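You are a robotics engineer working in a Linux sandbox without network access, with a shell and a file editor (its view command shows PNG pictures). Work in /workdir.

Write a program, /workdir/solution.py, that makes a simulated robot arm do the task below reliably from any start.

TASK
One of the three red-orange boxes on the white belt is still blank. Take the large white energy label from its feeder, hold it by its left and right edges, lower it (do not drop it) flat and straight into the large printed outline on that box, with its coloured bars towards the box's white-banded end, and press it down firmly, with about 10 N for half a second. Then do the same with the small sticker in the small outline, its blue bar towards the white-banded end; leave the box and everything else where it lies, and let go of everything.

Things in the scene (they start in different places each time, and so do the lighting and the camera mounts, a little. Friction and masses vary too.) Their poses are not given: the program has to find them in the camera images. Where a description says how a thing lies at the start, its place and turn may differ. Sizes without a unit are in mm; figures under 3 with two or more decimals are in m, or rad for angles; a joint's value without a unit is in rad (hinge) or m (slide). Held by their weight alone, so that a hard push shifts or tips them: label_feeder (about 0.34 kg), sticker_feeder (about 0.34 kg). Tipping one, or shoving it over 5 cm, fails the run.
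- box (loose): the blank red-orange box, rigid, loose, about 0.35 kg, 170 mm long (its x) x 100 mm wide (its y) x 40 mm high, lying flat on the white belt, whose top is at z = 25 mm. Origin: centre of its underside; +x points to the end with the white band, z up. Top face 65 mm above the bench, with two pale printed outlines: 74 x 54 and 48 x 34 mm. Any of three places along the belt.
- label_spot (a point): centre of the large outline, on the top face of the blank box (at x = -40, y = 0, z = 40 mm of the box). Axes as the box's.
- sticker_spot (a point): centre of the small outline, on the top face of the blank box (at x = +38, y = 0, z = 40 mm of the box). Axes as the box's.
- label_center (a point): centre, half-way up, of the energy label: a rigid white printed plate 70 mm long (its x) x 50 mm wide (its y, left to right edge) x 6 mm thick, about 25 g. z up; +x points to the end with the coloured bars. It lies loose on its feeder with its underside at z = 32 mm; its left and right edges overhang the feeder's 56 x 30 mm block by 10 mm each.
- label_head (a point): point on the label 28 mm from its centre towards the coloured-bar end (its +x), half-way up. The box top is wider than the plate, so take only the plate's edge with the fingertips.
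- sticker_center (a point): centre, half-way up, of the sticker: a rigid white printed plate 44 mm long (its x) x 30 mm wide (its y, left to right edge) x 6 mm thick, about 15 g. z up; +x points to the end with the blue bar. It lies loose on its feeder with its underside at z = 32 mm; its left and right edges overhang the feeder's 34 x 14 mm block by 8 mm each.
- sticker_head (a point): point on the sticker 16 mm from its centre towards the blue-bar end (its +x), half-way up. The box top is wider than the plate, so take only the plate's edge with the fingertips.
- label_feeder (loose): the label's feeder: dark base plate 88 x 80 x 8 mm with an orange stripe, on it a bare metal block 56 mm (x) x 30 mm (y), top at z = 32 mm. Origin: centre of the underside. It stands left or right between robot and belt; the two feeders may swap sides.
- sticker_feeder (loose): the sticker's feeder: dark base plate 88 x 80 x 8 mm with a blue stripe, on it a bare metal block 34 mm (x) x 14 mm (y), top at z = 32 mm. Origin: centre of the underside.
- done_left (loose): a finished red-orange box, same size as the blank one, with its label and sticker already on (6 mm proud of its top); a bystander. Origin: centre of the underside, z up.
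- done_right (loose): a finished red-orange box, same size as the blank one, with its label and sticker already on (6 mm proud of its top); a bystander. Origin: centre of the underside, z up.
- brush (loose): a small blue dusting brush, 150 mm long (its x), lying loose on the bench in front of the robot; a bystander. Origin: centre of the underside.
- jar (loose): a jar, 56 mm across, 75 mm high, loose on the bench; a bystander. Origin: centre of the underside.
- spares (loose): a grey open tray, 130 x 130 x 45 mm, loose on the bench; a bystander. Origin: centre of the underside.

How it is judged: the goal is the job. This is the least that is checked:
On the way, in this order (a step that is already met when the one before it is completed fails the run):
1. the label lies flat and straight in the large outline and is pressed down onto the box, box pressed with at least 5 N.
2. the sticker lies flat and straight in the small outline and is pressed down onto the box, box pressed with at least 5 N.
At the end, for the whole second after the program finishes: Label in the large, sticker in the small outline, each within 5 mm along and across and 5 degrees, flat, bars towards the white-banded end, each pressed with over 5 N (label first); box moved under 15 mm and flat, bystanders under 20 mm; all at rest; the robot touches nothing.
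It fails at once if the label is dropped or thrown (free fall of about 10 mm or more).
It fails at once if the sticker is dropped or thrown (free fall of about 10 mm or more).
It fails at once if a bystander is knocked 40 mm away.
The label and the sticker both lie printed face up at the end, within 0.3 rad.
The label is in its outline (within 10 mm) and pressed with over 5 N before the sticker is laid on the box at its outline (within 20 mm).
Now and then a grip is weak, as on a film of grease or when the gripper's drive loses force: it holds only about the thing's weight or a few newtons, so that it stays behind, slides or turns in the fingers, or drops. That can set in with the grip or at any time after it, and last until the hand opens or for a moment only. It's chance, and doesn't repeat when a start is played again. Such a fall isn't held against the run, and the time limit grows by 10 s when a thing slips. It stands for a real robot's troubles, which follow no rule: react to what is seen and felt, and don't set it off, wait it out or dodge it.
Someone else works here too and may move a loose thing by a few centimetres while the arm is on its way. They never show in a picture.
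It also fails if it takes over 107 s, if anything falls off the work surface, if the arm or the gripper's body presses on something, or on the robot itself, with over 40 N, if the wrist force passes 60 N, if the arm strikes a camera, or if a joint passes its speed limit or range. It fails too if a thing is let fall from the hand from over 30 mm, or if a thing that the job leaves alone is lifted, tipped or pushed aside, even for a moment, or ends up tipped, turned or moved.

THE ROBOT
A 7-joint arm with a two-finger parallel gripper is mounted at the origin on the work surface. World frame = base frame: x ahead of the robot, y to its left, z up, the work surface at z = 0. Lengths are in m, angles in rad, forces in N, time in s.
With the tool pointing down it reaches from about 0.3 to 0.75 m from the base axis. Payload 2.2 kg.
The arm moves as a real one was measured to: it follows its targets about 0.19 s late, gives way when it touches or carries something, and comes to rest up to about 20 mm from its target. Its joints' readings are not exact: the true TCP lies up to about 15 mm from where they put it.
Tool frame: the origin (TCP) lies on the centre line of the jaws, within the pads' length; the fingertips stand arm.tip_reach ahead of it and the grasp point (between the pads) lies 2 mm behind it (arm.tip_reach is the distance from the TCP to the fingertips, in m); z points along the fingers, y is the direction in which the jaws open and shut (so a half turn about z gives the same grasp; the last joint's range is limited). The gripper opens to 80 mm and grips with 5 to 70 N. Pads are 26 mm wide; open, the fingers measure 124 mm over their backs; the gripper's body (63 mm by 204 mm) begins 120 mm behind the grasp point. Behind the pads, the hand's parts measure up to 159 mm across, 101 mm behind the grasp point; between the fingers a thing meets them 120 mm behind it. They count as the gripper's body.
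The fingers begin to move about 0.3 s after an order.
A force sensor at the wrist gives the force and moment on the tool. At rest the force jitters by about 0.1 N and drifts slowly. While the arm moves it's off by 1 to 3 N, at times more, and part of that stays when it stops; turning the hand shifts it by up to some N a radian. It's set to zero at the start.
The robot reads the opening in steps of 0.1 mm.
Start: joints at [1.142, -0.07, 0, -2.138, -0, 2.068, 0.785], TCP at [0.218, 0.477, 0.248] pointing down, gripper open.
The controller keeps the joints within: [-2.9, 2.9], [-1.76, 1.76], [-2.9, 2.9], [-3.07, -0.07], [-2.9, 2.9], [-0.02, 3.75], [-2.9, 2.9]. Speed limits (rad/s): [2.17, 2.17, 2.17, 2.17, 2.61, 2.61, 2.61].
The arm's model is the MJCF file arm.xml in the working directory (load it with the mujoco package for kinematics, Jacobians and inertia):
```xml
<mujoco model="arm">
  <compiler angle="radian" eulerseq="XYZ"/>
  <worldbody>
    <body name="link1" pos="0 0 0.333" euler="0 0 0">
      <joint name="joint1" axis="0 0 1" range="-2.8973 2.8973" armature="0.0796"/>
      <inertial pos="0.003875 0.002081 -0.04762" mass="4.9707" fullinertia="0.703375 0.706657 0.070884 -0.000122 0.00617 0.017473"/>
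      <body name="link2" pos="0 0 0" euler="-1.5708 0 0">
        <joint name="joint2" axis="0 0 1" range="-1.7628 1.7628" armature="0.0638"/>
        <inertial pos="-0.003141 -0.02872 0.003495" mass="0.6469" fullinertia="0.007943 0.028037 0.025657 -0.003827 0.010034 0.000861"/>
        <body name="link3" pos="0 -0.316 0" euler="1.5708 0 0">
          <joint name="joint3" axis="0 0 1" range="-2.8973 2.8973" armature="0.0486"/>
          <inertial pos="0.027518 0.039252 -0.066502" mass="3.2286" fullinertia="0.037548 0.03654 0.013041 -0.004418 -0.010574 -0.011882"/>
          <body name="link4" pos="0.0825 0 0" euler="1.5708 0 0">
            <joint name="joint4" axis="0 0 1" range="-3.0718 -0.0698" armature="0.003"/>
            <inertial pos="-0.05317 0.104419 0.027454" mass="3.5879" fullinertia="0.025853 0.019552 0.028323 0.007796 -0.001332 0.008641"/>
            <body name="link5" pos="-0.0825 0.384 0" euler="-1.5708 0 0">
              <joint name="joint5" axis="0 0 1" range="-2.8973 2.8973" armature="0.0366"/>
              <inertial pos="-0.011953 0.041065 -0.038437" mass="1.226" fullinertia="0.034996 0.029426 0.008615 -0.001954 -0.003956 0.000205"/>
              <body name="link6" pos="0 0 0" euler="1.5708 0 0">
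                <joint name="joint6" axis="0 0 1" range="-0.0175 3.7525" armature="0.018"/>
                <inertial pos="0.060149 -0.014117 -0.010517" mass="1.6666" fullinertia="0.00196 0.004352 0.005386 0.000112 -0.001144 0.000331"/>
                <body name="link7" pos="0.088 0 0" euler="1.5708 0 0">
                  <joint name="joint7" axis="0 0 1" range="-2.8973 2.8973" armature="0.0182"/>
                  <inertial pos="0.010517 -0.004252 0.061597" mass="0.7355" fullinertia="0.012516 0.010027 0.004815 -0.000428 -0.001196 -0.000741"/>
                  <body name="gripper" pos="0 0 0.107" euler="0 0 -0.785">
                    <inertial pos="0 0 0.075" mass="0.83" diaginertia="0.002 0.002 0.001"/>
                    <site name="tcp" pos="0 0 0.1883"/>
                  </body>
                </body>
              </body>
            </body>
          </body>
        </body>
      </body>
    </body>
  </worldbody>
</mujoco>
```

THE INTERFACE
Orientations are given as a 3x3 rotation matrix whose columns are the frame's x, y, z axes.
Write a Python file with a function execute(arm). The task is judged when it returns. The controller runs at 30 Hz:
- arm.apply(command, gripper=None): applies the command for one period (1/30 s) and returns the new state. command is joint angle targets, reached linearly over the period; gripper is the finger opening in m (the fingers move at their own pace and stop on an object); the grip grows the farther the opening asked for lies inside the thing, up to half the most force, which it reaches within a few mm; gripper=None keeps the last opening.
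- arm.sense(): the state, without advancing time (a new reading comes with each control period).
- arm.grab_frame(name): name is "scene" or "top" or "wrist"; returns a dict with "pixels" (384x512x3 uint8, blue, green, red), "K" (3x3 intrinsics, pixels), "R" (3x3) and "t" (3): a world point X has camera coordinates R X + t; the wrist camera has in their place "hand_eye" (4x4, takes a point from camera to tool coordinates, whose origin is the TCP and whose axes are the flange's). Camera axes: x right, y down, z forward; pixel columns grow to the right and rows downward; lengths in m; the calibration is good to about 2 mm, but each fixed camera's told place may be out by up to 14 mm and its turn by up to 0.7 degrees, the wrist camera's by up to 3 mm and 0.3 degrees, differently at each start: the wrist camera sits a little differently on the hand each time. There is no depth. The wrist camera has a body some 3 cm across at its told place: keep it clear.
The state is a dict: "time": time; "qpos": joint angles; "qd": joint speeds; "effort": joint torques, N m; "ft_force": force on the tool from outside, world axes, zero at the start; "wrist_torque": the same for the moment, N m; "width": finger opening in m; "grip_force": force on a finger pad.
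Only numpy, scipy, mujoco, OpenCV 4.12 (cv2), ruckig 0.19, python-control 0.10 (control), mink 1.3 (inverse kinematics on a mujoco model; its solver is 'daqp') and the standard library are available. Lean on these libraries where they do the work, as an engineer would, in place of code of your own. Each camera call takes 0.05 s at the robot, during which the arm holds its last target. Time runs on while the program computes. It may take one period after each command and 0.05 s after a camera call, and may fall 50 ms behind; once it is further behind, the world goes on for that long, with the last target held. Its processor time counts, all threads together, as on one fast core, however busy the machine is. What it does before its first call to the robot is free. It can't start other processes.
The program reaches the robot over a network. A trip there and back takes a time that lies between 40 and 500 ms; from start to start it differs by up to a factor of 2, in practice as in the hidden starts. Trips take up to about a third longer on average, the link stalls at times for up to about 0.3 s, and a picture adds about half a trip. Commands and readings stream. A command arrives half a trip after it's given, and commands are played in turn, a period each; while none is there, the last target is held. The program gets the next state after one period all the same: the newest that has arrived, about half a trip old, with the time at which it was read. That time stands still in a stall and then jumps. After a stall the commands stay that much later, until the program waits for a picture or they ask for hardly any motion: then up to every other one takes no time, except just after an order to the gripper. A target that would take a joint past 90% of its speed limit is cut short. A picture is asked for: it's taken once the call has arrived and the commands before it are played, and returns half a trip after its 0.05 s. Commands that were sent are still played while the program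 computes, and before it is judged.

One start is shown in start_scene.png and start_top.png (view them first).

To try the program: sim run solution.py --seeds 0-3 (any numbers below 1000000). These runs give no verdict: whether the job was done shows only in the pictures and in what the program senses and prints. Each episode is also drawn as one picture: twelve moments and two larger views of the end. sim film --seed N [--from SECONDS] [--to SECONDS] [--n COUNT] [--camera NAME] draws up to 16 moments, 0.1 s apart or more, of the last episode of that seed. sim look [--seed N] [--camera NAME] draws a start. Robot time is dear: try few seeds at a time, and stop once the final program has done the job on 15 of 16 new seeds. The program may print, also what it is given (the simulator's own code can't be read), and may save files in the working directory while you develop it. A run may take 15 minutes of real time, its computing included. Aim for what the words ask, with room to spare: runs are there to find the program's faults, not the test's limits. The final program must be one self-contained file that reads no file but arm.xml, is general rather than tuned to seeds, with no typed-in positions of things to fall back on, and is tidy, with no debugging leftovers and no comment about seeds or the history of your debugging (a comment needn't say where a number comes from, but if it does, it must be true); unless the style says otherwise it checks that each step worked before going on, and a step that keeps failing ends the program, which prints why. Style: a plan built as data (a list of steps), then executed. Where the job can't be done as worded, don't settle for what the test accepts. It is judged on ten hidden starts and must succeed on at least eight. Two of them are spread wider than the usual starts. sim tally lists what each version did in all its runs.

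View /workdir/start_scene.png

View /workdir/start_top.png

```bash
cd /workdir; ls -la; sim --help; sim run --help; nproc
```

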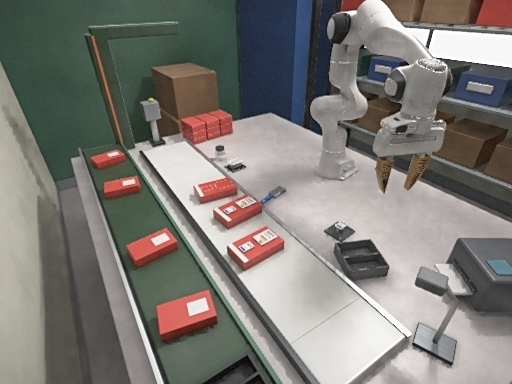

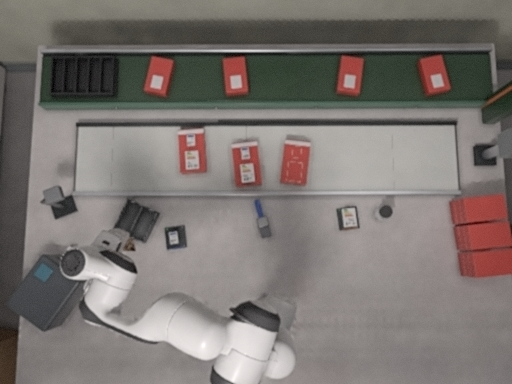

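```text
total 548
drwxr-xr-x  3 agent agent   4096 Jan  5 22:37 .
drwxr-xr-x 23 root  root    4096 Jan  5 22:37 ..
-rw-r--r--  1 agent agent   2540 Jan  1  1970 arm.xml
drwxr-xr-x  2 agent agent   4096 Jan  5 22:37 pics
-rw-r--r--  1 agent agent 294271 Jan  1  1970 start_scene.png
-rw-r--r--  1 agent agent 249319 Jan  1  1970 start_top.png
usage: sim [-h] {run,look,film,tally} ...

positional arguments:
  {run,look,film,tally}

options:
  -h, --help            show this help message and exit
usage: sim run [-h] [--seeds SEEDS] [--film] program

positional arguments:
  program

options:
  -h, --help     show this help message and exit
  --seeds SEEDS
  --film
4
```

```bash
cd /workdir; sim look --help; sim film --help; for s in 1 2 3 4 5 6; do sim look --seed $s --camera top; done; sim look --seed 0 --camera wrist; ls pics
mkdir -p d; cat > probe.py <<'E'
import numpy as np, cv2, pickle
def execute(arm):
    np.set_printoptions(precision=4,suppress=True)
    print([a for a in dir(arm) if not a.startswith('_')], arm.tip_reach)
    print(arm.sense())
    for n in ['top','scene','wrist']:
        f=arm.grab_frame(n); print(n,arm.sense()['time'],{k:v for k,v in f.items() if k!='pixels'})
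E
sim run probe.py --seeds 0
```

```text
usage: sim look [-h] [--seed SEED] [--camera CAMERA]

options:
  -h, --help       show this help message and exit
  --seed SEED
  --camera CAMERA
usage: sim film [-h] [--seed SEED] [--from START] [--to STOP] [--n N]
                [--camera CAMERA]

options:
  -h, --help       show this help message and exit
  --seed SEED
  --from START
  --to STOP
  --n N
  --camera CAMERA
picture: /workdir/pics/look_1.png
picture: /workdir/pics/look_2.png
picture: /workdir/pics/look_3.png
picture: /workdir/pics/look_4.png
picture: /workdir/pics/look_5.png
picture: /workdir/pics/look_6.png
picture: /workdir/pics/look_7.png
look_1.png
look_2.png
look_3.png
look_4.png
look_5.png
look_6.png
look_7.png
seed 0: ran (2.21 s)
  peaks (forces smoothed over 0.04 s; joint_speed as a share of its limit): {'wrist_N': 0.03, 'joint_speed': 0.0}
  printed:
    ['Unreachable', 'apply', 'grab_frame', 'sense', 'tip_reach'] 0.017
    {'time': 0.0, 'qpos': array([ 1.142 , -0.0614,  0.    , -2.1375, -0.    ,  2.0679,  0.785 ]), 'qd': array([-0.0007, -0.0004, -0.0006,  0.0001,  0.0001,  0.0015,  0.0003]), 'effort': array([ -0.0251, -29.3452,  -0.0466,  23.3555,   0.5519,   2.5811,
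             0.0354]), 'ft_force': array([0., 0., 0.]), 'wrist_torque': array([-0.0015, -0.001 , -0.0023]), 'grip_force': 0.0, 'width': 0.08047}
    top 0.1917 {'K': array([[412.0039,   0.    , 258.2669],
           [  0.    , 412.0039, 198.8767],
           [  0.    ,   0.    ,   1.    ]]), 'R': array([[-0.013 , -0.9999,  0.0003],
           [-0.9912,  0.0129, -0.1316],
           [ 0.1316, -0.002 , -0.9913]]), 't': array([0.0085, 0.4599, 1.5429])}
    scene 0.5333 {'K': array([[298.8774,   0.    , 254.6688],
           [  0.    , 298.8774, 191.2631],
           [  0.    ,   0.    ,   1.    ]]), 'R': array([[-0.8418,  0.5396,  0.014 ],
           [ 0.2866,  0.4687, -0.8356],
           [-0.4574, -0.6994, -0.5492]]), 't': array([ 0.3513, -0.0817,  1.5178])}
    wrist 0.825 {'K': array([[268.7147,   0.    , 254.1625],
           [  0.    , 268.7147, 191.4448],
           [  0.    ,   0.    ,   1.    ]]), 'hand_eye': array([[-0.0008, -0.9691, -0.2468,  0.0731],
           [ 1.    , -0.001 ,  0.0007,  0.003 ],
           [-0.0009, -0.2468,  0.9691, -0.1692],
           [ 0.    ,  0.    ,  0.    ,  1.    ]])}
1 run
```

```bash
cd /workdir; python -c "
import cv2,numpy as np
I=[cv2.imread(f'pics/look_{i}.png') for i in range(1,7)]
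print(I[0].shape)
cv2.imwrite('d/m.png',np.vstack([np.hstack(I[:3]),np.hstack(I[3:])]))"
```

View /workdir/d/m.png

View /workdir/pics/look_7.png

```text
(384, 512, 3)
```

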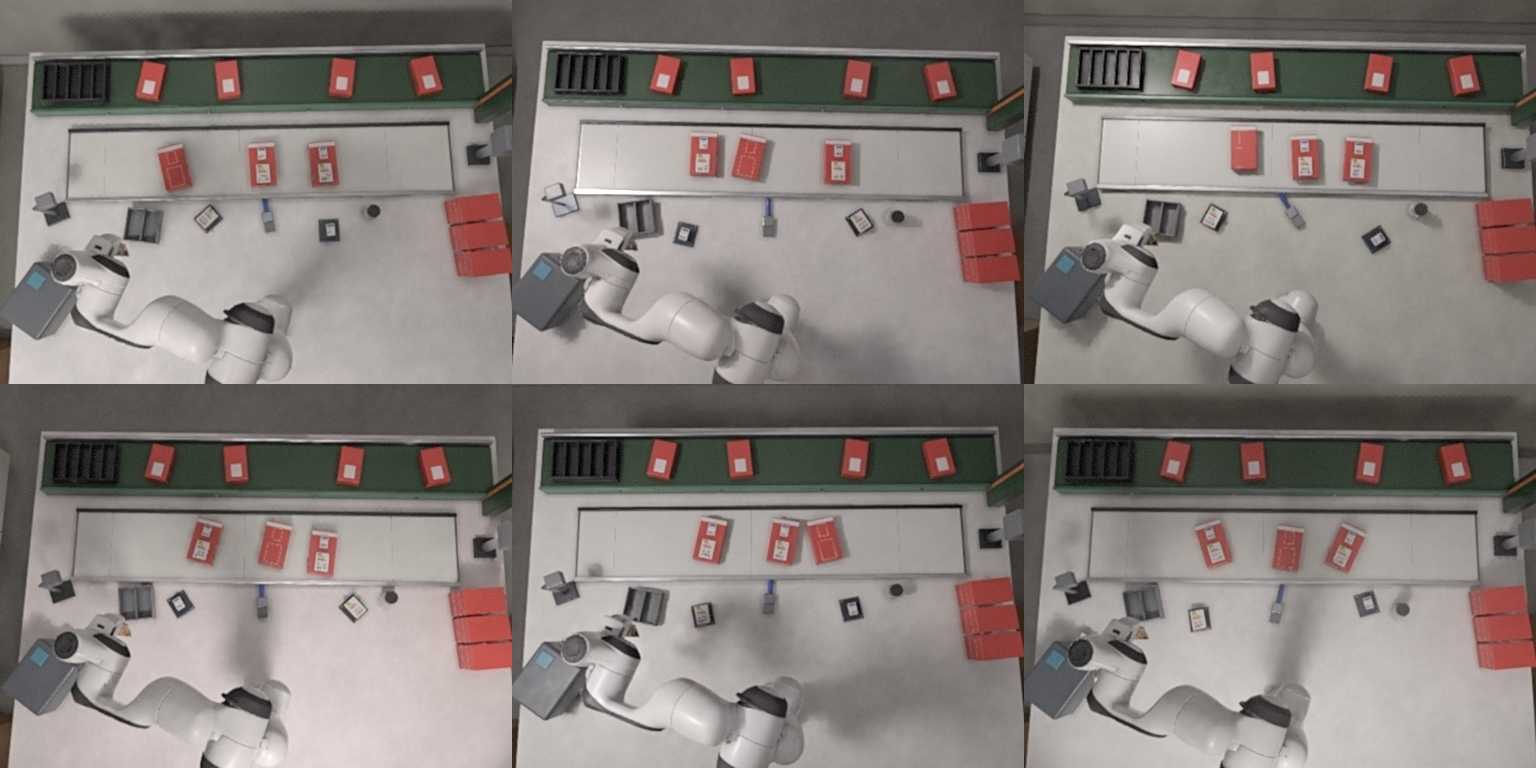

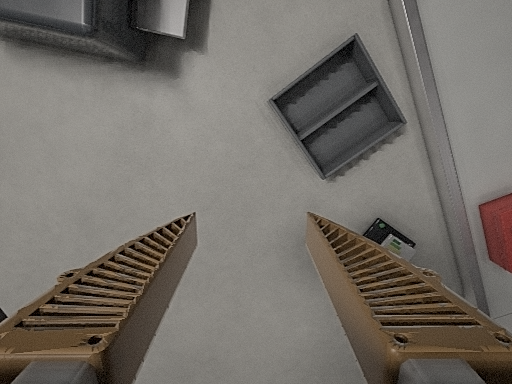

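```bash
cd /workdir; cat > probe.py <<'E'
import numpy as np, cv2, pickle, mujoco, mink
from ruckig import Ruckig, InputParameter, Trajectory
DT=1/30
def Rd(y):
    c,s=np.cos(y),np.sin(y); return np.array([[c,s,0],[s,-c,0],[0,0,-1.]])
class R:
    def __init__(s,arm):
        s.m=mujoco.MjModel.from_xml_path('arm.xml'); s.c=mink.Configuration(s.m); s.d=mujoco.MjData(s.m)
        s.t=mink.FrameTask('tcp','site',1.,1.); s.p=mink.PostureTask(s.m,np.array([0,0,.05,0,0,0,0]))
        s.arm=arm; s.s=arm.sense(); s.q=s.s['qpos'].copy(); s.p.set_target(s.q); s.c.update(s.q)
        p,Rm=s.fk(s.q); s.x=np.r_[p,np.arctan2(Rm[1,0],Rm[0,0])]; s.log=[]; s.fr=[]; s.tag=''
    def fk(s,q):
        s.d.qpos[:]=q; mujoco.mj_kinematics(s.m,s.d); return s.d.site_xpos[0].copy(),s.d.site_xmat[0].reshape(3,3).copy()
    def ik(s,x):
        s.t.set_target(mink.SE3.from_rotation_and_translation(mink.SO3.from_matrix(Rd(x[3])),x[:3]))
        for _ in range(3): s.c.integrate_inplace(mink.solve_ik(s.c,[s.t,s.p],1.,'daqp',1e-8),1.)
        return s.c.q.copy()
    def step(s,g=None):
        s.q=s.ik(s.x); s.s=s.arm.apply(s.q,g); p,Rm=s.fk(s.s['qpos'])
        s.log.append(dict(s.s,x=s.x.copy(),q=s.q,p=p,R=Rm,tag=s.tag))
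    def wait(s,t,g=None):
        for _ in range(int(t/DT)): s.step(g)
    def move(s,x,v=.35):
        i=InputParameter(4); i.current_position=list(s.x); i.target_position=list(x)
        i.max_velocity=[v]*3+[1.2]; i.max_acceleration=[.8]*3+[3]; i.max_jerk=[4]*3+[15]
        T=Trajectory(4); Ruckig(4).calculate(i,T)
        for t in np.arange(DT,T.duration+DT,DT): s.x=np.array(T.at_time(min(t,T.duration))[0]); s.step()
    def pic(s,n='wrist'):
        f=s.arm.grab_frame(n); st=s.arm.sense(); f['p'],f['Rt']=s.fk(st['qpos']); f['w']=st['width']; s.fr.append(f)
        print(n,round(st['time'],2),s.x,(f['p']-s.x[:3])*1e3,(st['qpos']-s.q)*1e3,st['ft_force'])
def execute(arm):
    np.set_printoptions(precision=3,suppress=True,linewidth=200)
    r=R(arm); r.pic('top'); f=r.fr[0]
    def bp(u,v,z):
        o=-f['R'].T@f['t']; d=f['R'].T@np.linalg.solve(f['K'],[u,v,1]); return o+d*(z-o[2])/d[2]
    r.pic()
    for (u,v,z) in [(176,237,.038),(296,161,.065),(348,217,.038)]:
        P=bp(u,v,z)
        for h in (.13,.07,.04):
            r.move([P[0],P[1],z+h+.017,0]); r.wait(1.2); r.pic()
    for g in (.06,.04,.02,0):
        r.wait(1.2,g); r.pic()
    r.move(r.x+[0,0,.05,0]); r.wait(1)
    for ax in range(3):
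        r.tag='ramp%d'%ax
        for sg in (1,-1):
            r.move(r.x+np.eye(4)[ax]*.025*sg,.015); r.wait(.8)
    pickle.dump((r.log,r.fr),open('d/p0.pkl','wb'))
E
sim run probe.py --seeds 0; python -c "
import cv2,numpy as np,pickle
L,F=pickle.load(open('d/p0.pkl','rb'))
I=[f['pixels'] for f in F[2:]]
cv2.imwrite('d/m.png',np.vstack([np.hstack(I[i:i+3]) for i in (0,3,6,10)]))
import matplotlib"
```

View /workdir/d/m.png

```text
seed 0: ran (47.9 s)
  peaks (forces smoothed over 0.04 s; joint_speed as a share of its limit): {'wrist_N': 2.07, 'joint_speed': 0.42}
  printed:
    top 0.19 [0.218 0.477 0.244 1.142] [-0.     0.001  0.   ] [ 0.003 -0.001 -0.001 -0.002 -0.001  0.004 -0.002] [ 0.015  0.054 -0.009]
    wrist 0.53 [0.218 0.477 0.244 1.142] [-0.    -0.001 -0.002] [ 0.003  0.001 -0.002 -0.003 -0.002  0.002 -0.003] [-0.083  0.046  0.026]
    wrist 3.59 [ 0.319  0.313  0.185 -0.   ] [ 1.862  1.146 -7.506] [ 11.769  39.987 -14.002  27.243   0.006 -16.25  -22.103] [ 5.052 -4.514 -0.28 ]
    wrist 5.89 [ 0.319  0.313  0.125 -0.   ] [-1.333 -2.242 -5.411] [ 11.771  18.419 -14.002   9.844   0.01  -13.141 -22.095] [ 4.899 -4.584 -0.093]
    wrist 7.99 [ 0.319  0.313  0.095 -0.   ] [-1.212 -2.411 -4.495] [ 11.77   15.701 -14.002   9.968   0.013 -14.71  -22.096] [ 4.996 -4.55  -0.018]
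    wrist 11.43 [ 0.598 -0.142  0.212 -0.   ] [ 0.087 -0.759 -7.178] [ 17.682  -2.377 -18.46  -25.622   0.009  35.878  21.23 ] [ 5.078 -4.672  0.208]
    wrist 13.71 [ 0.598 -0.142  0.152 -0.   ] [-0.418 -0.922 -7.147] [ 17.683  21.543 -18.46   16.111   0.01  -12.374  21.229] [ 5.245 -4.826  0.095]
    wrist 15.85 [ 0.598 -0.142  0.122 -0.   ] [-0.988 -0.957 -5.533] [ 17.683  17.451 -18.46   14.746   0.01  -14.039  21.229] [ 5.11  -4.778  0.08 ]
    wrist 18.59 [ 0.386 -0.336  0.185 -0.   ] [ 6.891 -6.425 -8.708] [ 15.595  36.269 -16.234  18.447   0.009  21.246  19.311] [ 5.019 -4.792  0.183]
    wrist 20.86 [ 0.386 -0.336  0.125 -0.   ] [-1.436  0.506 -5.812] [ 15.596  18.737 -16.234  11.717   0.009 -12.05   19.307] [ 5.195 -4.814  0.294]
    wrist 22.99 [ 0.386 -0.336  0.095 -0.   ] [-1.734  0.495 -4.925] [ 15.595  16.086 -16.232  11.288   0.01  -13.206  19.307] [ 5.165 -4.627  0.215]
    wrist 24.59 [ 0.386 -0.336  0.095 -0.   ] [-1.735  0.494 -4.926] [ 15.595  16.088 -16.235  11.289   0.013 -13.206  19.309] [ 5.205 -4.702  0.365]
    wrist 26.09 [ 0.386 -0.336  0.095 -0.   ] [-1.734  0.497 -4.927] [ 15.598  16.089 -16.233  11.286   0.015 -13.204  19.308] [ 5.081 -4.76   0.211]
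    wrist 27.57 [ 0.386 -0.336  0.095 -0.   ] [-1.734  0.493 -4.925] [ 15.594  16.088 -16.234  11.289   0.011 -13.202  19.306] [ 5.115 -4.792  0.281]
    wrist 29.07 [ 0.386 -0.336  0.095 -0.   ] [-1.733  0.494 -4.924] [ 15.598  16.086 -16.235  11.289   0.013 -13.203  19.307] [ 5.073 -4.849  0.255]
seed 0 drawn, picture: /workdir/pics/film_2_0.png
1 run
```

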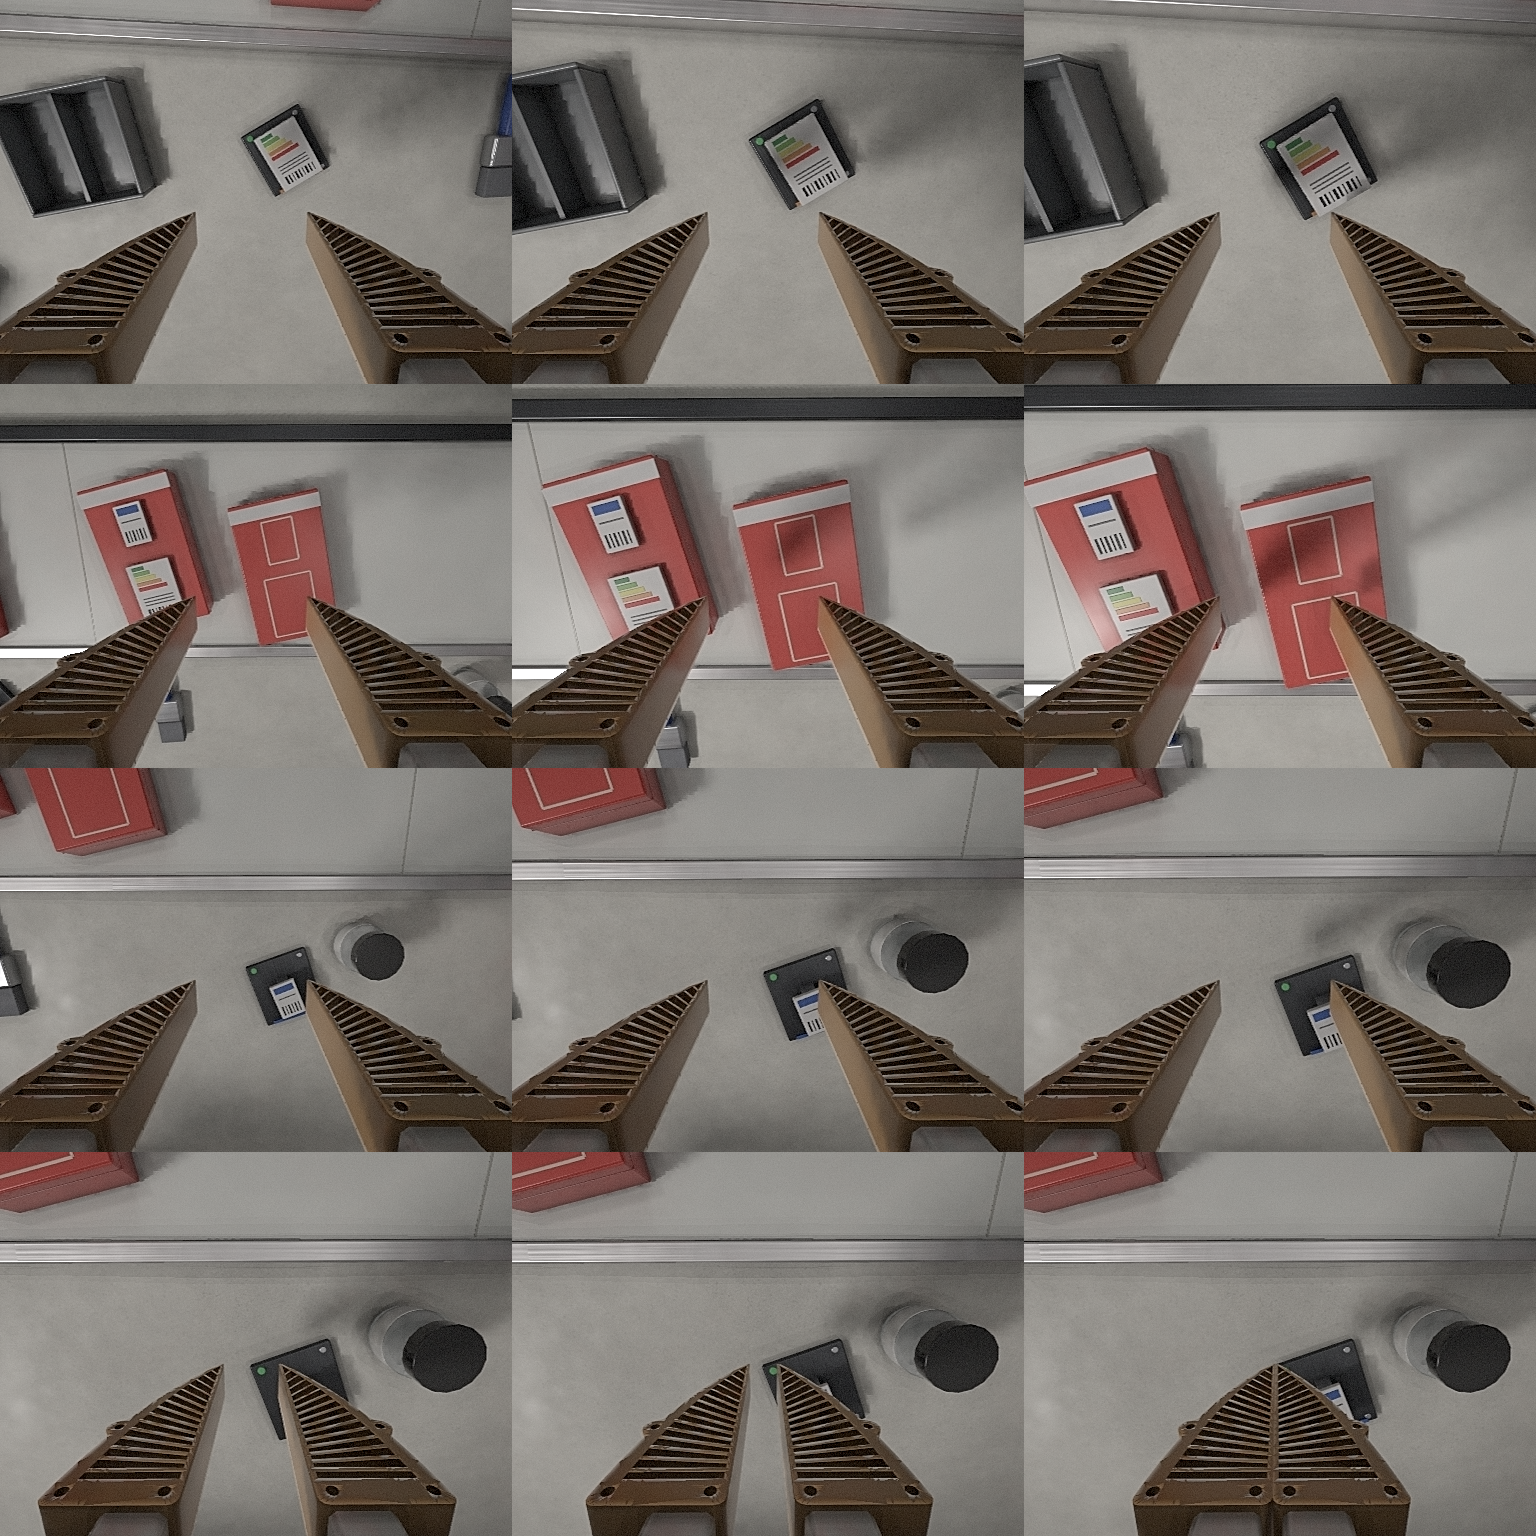

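```bash
cd /workdir; cat > pl.py <<'E'
import pickle,numpy as np,matplotlib; matplotlib.use('Agg'); import matplotlib.pyplot as P,cv2
L,F=pickle.load(open('d/p0.pkl','rb'))
A=lambda k:np.array([l[k] for l in L]); t=A('time')
f,a=P.subplots(9,1,figsize=(18,18),sharex=True)
for j in range(7):
    a[j].plot(t,(A('q')-A('qpos'))[:,j]*1e3); a[j].plot(t,A('qd')[:,j]*300); a[j].set_ylim(-70,70); a[j].grid()
a[7].plot(t,(A('p')-A('x')[:,:3])*1e3); a[7].set_ylim(-25,25); a[7].grid(); a[8].plot(t,A('ft_force')); a[8].grid()
P.tight_layout();P.savefig('d/p.png',dpi=85)
cv2.imwrite('d/m.png',np.vstack([np.hstack([cv2.resize(F[i]['pixels'][80:280,150:390],None,fx=3.5,fy=3.5,interpolation=cv2.INTER_CUBIC) for i in r]) for r in ((4,7),(8,13))]))
E
python pl.py
```

View /workdir/d/p.png

View /workdir/d/m.png

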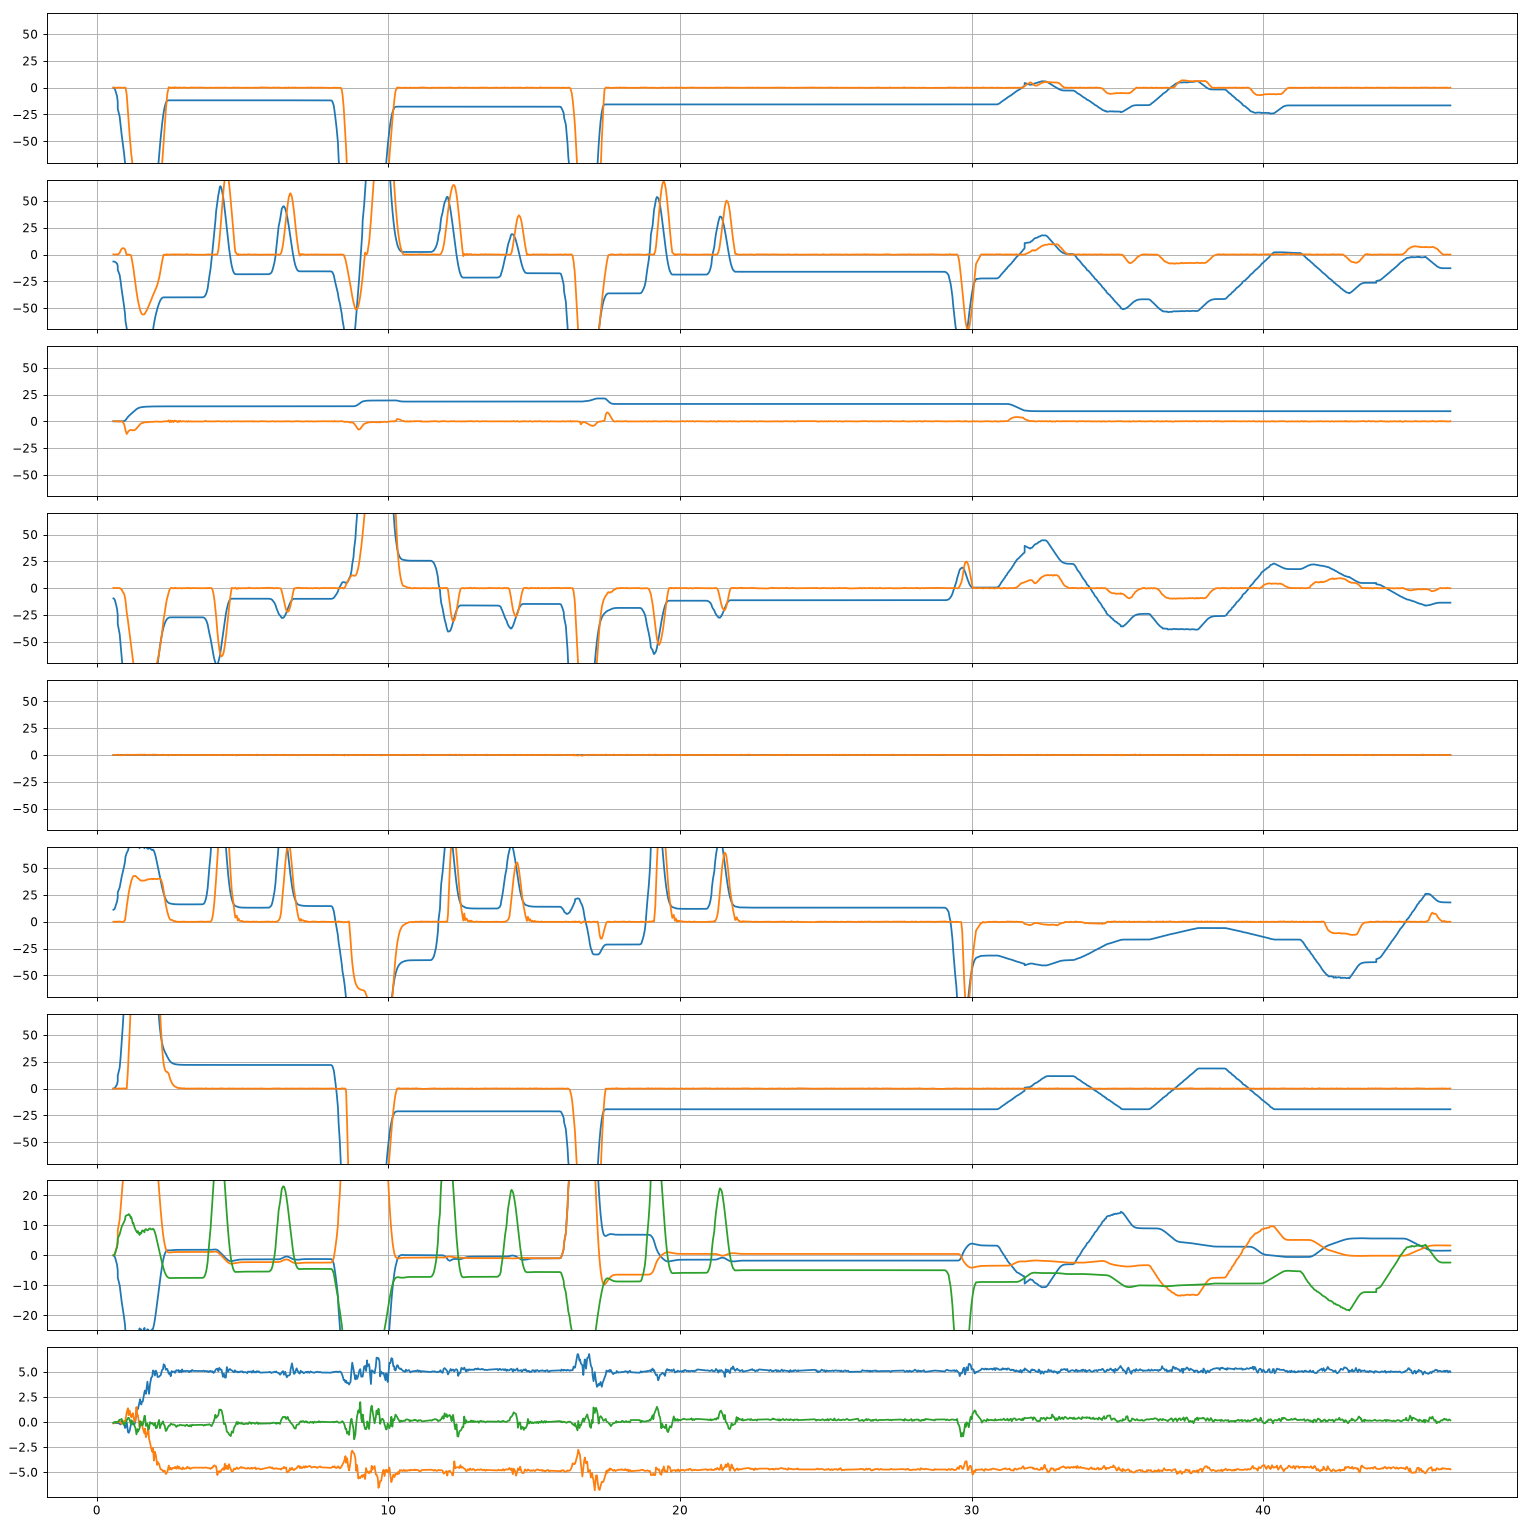

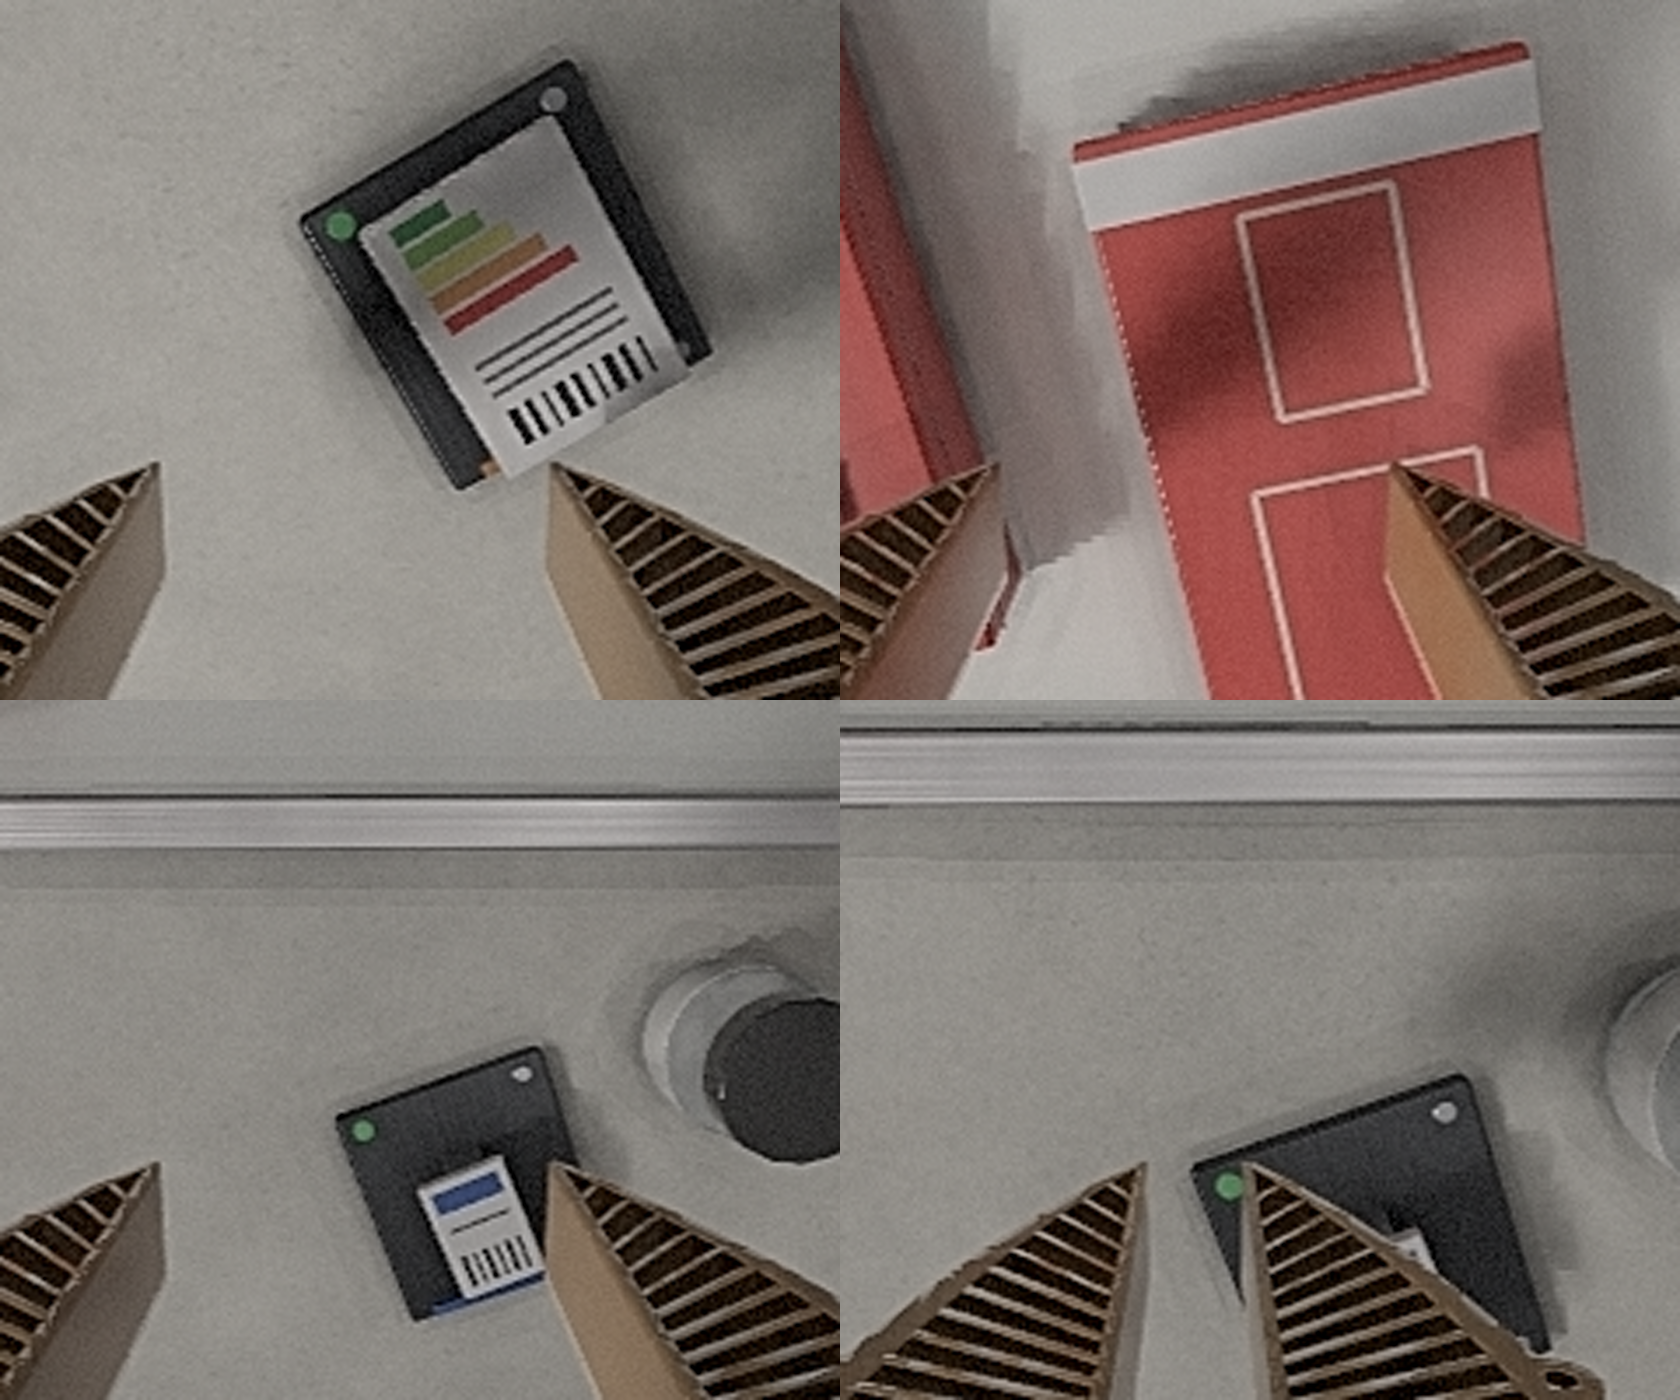

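```bash
cd /workdir; cat > idn.py <<'E'
import pickle,numpy as np,mujoco,matplotlib; matplotlib.use('Agg'); import matplotlib.pyplot as P
np.set_printoptions(precision=3,suppress=True,linewidth=200)
L,F=pickle.load(open('d/p0.pkl','rb'))
A=lambda k:np.array([l[k] for l in L]); t=A('time');q=A('qpos');qd=A('qd');u=A('q');ef=A('effort')
m=mujoco.MjModel.from_xml_path('arm.xml');d=mujoco.MjData(m)
G=[];J=[]
for i in range(len(t)):
    d.qpos[:]=q[i];d.qvel[:]=qd[i];mujoco.mj_forward(m,d);G.append(d.qfrc_bias.copy());j=np.zeros((6,7));mujoco.mj_jacSite(m,d,j[:3],j[3:],0);J.append(j)
G=np.array(G);J=np.array(J);tau=ef-G
print(np.diff(t)[:30], np.diff(t)[75:100])
for lag in (3,4,5,6,7):
    X=[];Y=[]
    for i in range(10,len(t)):
        e=u[i-lag]-q[i];j=J[i];v=qd[i]
        X.append(np.c_[np.diag(e),j[:3].T@j[:3]@e,j[3:].T@j[3:]@e,-np.diag(v),-j[:3].T@j[:3]@v,-j[3:].T@j[3:]@v,np.eye(7)]);Y.append(tau[i])
    X=np.vstack(X);Y=np.hstack(Y);c=np.linalg.lstsq(X,Y,rcond=None)[0];print(lag,np.std(X@c-Y),c)
f,a=P.subplots(7,2,figsize=(18,16))
for j in range(7):
    a[j,0].plot(t,tau[:,j]);a[j,0].plot(t,np.clip(qd[:,j]*20,-1,1));a[j,0].grid();a[j,1].plot(qd[:,j],tau[:,j],'.');a[j,1].set_xlim(-.15,.15);a[j,1].grid()
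P.tight_layout();P.savefig('d/p.png',dpi=85)
E
python idn.py
```

View /workdir/d/p.png

```text
[0.033 0.025 0.025 0.042 0.025 0.    0.067 0.033 0.033 0.042 0.042 0.033 0.017 0.042 0.042 0.025 0.033 0.042 0.017 0.05  0.017 0.042 0.033 0.033 0.033 0.017 0.058 0.017 0.042 0.017] [0.033 0.033 0.033 0.033 0.033 0.033 0.033 0.325 0.042 0.033 0.033 0.033 0.033 0.025 0.033 0.042 0.033 0.033 0.033 0.033 0.033 0.025 0.042 0.033 0.033]
3 0.3685740668451965 [   17.837    30.91    107.068    12.716 12400.185    21.227    10.976    91.124     1.255     5.849     6.088     3.571     4.206    32.576     3.305     2.683    14.278     0.019    -0.206
    -1.203    -0.664     0.477     0.079     0.129    -0.109]
4 0.3361998115874964 [   21.93     35.387   103.052    15.763 12235.364    23.297    13.545   115.829     1.304     6.211     7.046     1.977     5.046    32.654     3.586     3.033    17.683     0.005    -0.156
    -1.026    -0.616     0.443     0.075     0.139    -0.088]
5 0.3021723841175123 [   26.852    40.291    97.758    19.062 11983.803    24.924    16.006   149.288     1.483     6.452     7.915     0.053     5.817    32.342     3.583     3.198    21.404     0.013    -0.097
    -0.809    -0.553     0.39      0.071     0.143    -0.067]
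6 0.27471163418863254 [   32.049    45.328    91.348    22.041 11600.973    25.764    17.839   191.339     1.9       6.391     8.561    -2.345     6.313    30.951     3.213     3.08     24.554     0.049    -0.038
    -0.56     -0.48      0.314     0.066     0.139    -0.05 ]
7 0.270270774028506 [   35.632    50.042    85.357    23.917 11147.002    25.757    18.725   234.671     2.52      5.747     8.816    -5.23      6.31     27.406     2.511     2.679    25.165     0.085    -0.005
    -0.311    -0.415     0.227     0.061     0.129    -0.038]
```

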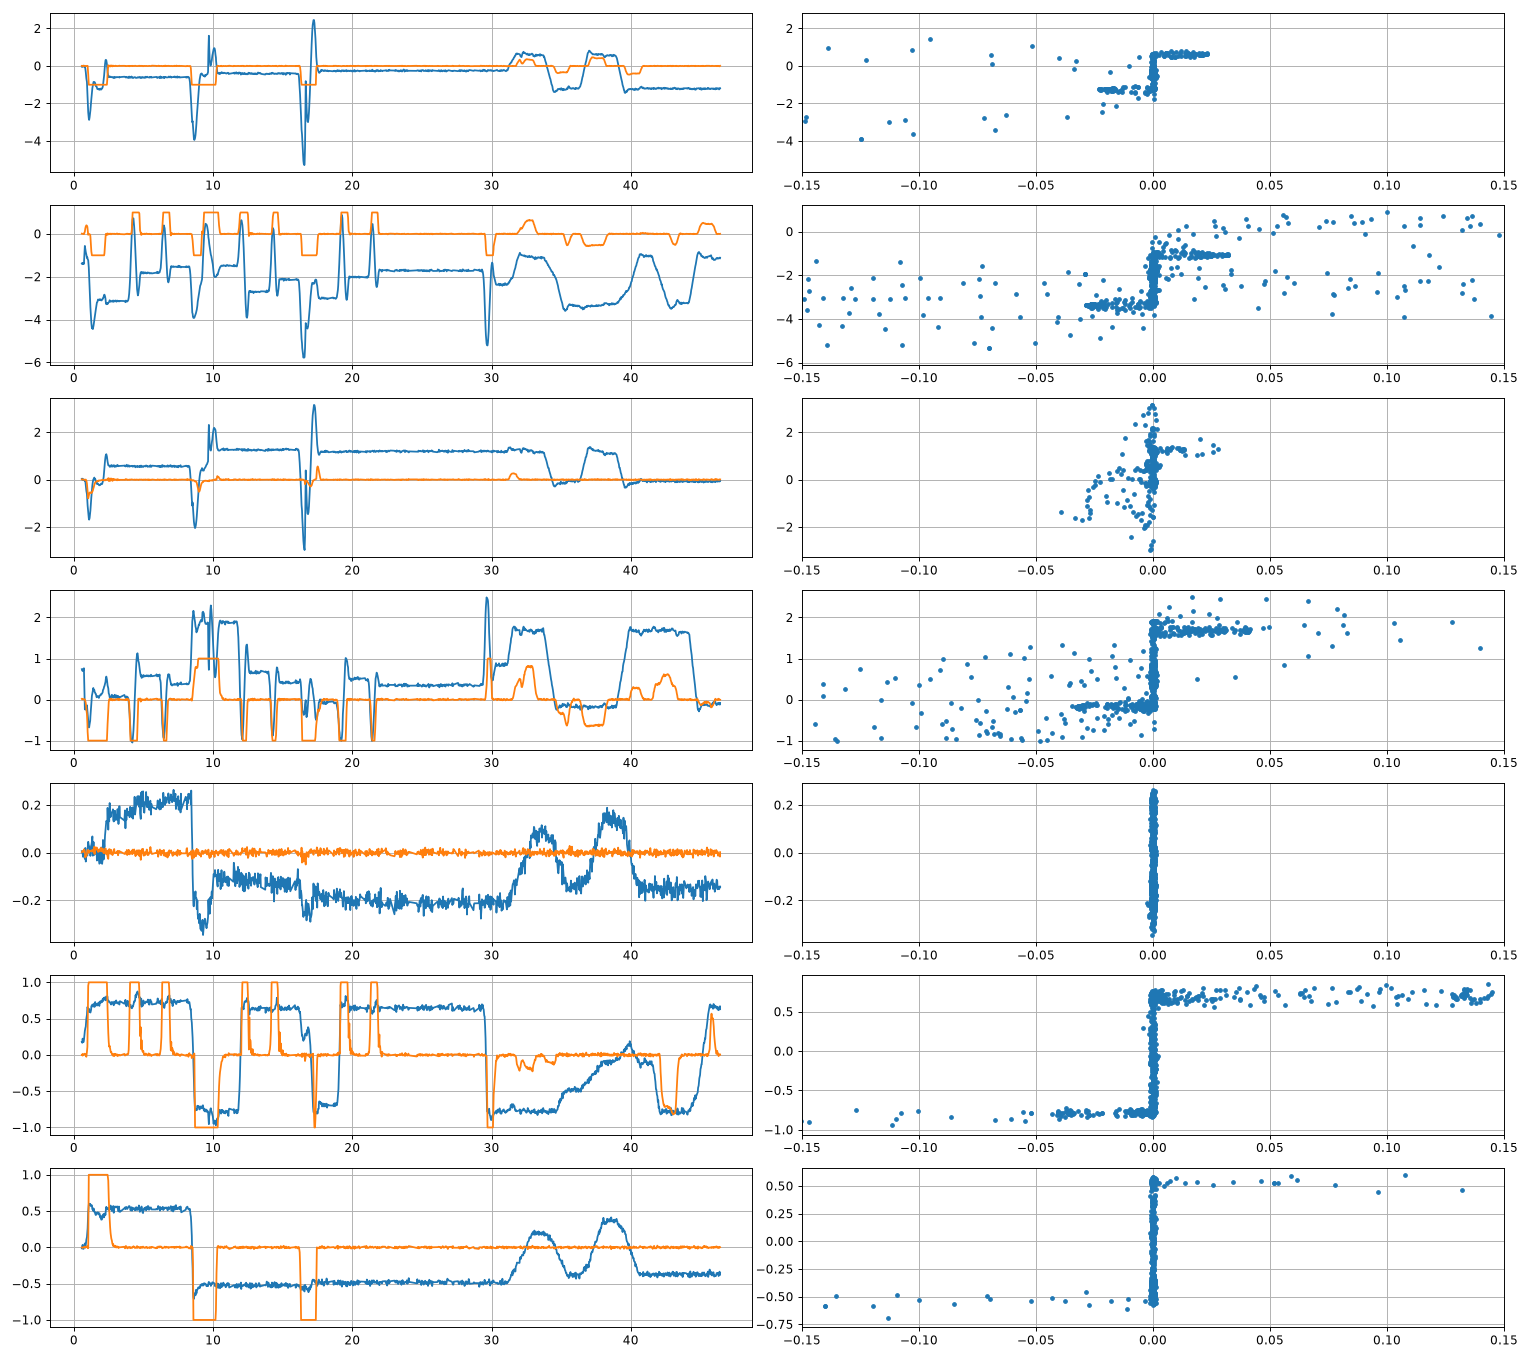

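```bash
cd /workdir; cat > idn2.py <<'E'
exec(open('idn.py').read().split('print(np.diff')[0])
ok=[i for i in range(12,len(t)-2) if np.abs(np.diff(u[i-12:i+1],axis=0)).max()<.003 and np.abs(qd[i]).max()<.06]
for off in (0,.1,.1883):
  Jf=J.copy()
  for i in range(len(t)):
    r=-L[i]['R'][:,2]*off; Jf[i,:3]+=np.cross(J[i,3:].T,r).T
  for lag in (5,6,7,8):
    X=[];Y=[]
    for i in ok:
        e=u[i-lag]-q[i];j=Jf[i];v=qd[i].copy();e[4]=0;v[4]=0
        X.append(np.c_[np.diag(e),j[:3].T@j[:3]@e,j[3:].T@j[3:]@e,-np.diag(v),-j[:3].T@j[:3]@v,-j[3:].T@j[3:]@v,np.eye(7),j[2]]);Y.append(tau[i])
    X=np.vstack(X);Y=np.hstack(Y);c=np.linalg.lstsq(X,Y,rcond=None)[0];print(off,lag,round(np.std(X@c-Y),4),c[:9],c[9:18],c[18:])
E
python idn2.py
```

```text
0 5 0.1514 [ 45.746  53.87   79.451  30.838   0.     25.308  19.901 221.574   3.414] [ 6.025 12.416 -1.923 15.835 -0.     3.358  4.829 14.937 -1.903] [ 0.117  1.635 -0.333 -1.247 -0.064 -0.207 -0.002  3.764]
0 6 0.1473 [ 45.895  54.659  78.372  31.182   0.     25.032  19.615 227.609   3.743] [ 4.476 12.32  -1.848 15.491 -0.     2.701  4.255 10.441 -1.439] [ 0.115  1.707 -0.322 -1.288 -0.063 -0.217 -0.002  3.829]
0 7 0.1457 [ 45.751  55.366  77.493  31.392  -0.     24.776  19.346 232.308   4.046] [ 2.601 12.082 -1.719 14.911 -0.     2.011  3.688  5.115 -0.983] [ 0.11   1.773 -0.314 -1.327 -0.061 -0.227 -0.002  3.896]
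0 8 0.1468 [ 45.335  55.979  76.835  31.468  -0.     24.548  19.102 235.561   4.317] [ 0.434 11.688 -1.541 14.1   -0.     1.291  3.128 -0.958 -0.538] [ 0.102  1.833 -0.309 -1.364 -0.06  -0.236 -0.002  3.963]
0.1 5 0.0997 [ 38.626  42.913  65.774  26.471  -0.     26.204  15.6   311.421   8.444] [ 6.882 10.321  0.572 12.222  0.     3.703  2.623 38.979  0.162] [ 0.002  0.82  -0.175 -0.704 -0.035 -0.098  0.001  1.908]
0.1 6 0.0898 [ 38.908  43.323  64.     26.617   0.     25.901  15.098 322.003   9.029] [ 5.763 10.452  0.871 11.809 -0.     3.031  2.065 33.618  0.635] [ 0.001  0.873 -0.157 -0.733 -0.032 -0.107  0.002  1.917]
0.1 7 0.084 [ 38.902  43.728  62.508  26.655  -0.     25.61   14.639 330.697   9.559] [ 4.301 10.509  1.271 11.194 -0.     2.32   1.531 26.902  1.083] [-0.004  0.926 -0.142 -0.764 -0.03  -0.116  0.002  1.939]
0.1 8 0.0836 [ 38.625  44.125  61.336  26.587   0.     25.342  14.235 337.274  10.02 ] [ 2.522 10.474  1.766 10.382  0.     1.575  1.023 18.912  1.503] [-0.012  0.979 -0.131 -0.797 -0.027 -0.124  0.002  1.975]
0.1883 5 0.0744 [ 35.451  30.29   59.445  25.395   0.     26.055  12.095 360.415  12.656] [ 7.586  7.071  3.132  8.7    0.     3.979  1.951 53.785  1.031] [-0.049  0.082 -0.102 -0.244 -0.017 -0.056  0.006  0.469]
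0.1883 6 0.058 [ 35.884  30.154  57.283  25.394   0.     25.738  11.408 373.842  13.457] [ 6.727  7.318  3.597  8.069 -0.     3.355  1.431 48.219  1.488] [-0.049  0.11  -0.08  -0.258 -0.012 -0.064  0.006  0.422]
0.1883 7 0.0459 [ 36.027  30.088  55.435  25.296   0.     25.433  10.783 385.124  14.18 ] [ 5.511  7.561  4.185  7.261 -0.     2.692  0.948 40.996  1.908] [-0.053  0.141 -0.061 -0.277 -0.009 -0.072  0.007  0.397]
0.1883 8 0.0427 [ 35.888  30.104  53.95   25.107  -0.     25.151  10.238 393.943  14.805] [ 3.961  7.786  4.89   6.288  0.     1.995  0.501 32.179  2.29 ] [-0.06   0.177 -0.047 -0.301 -0.005 -0.08   0.007  0.395]
```

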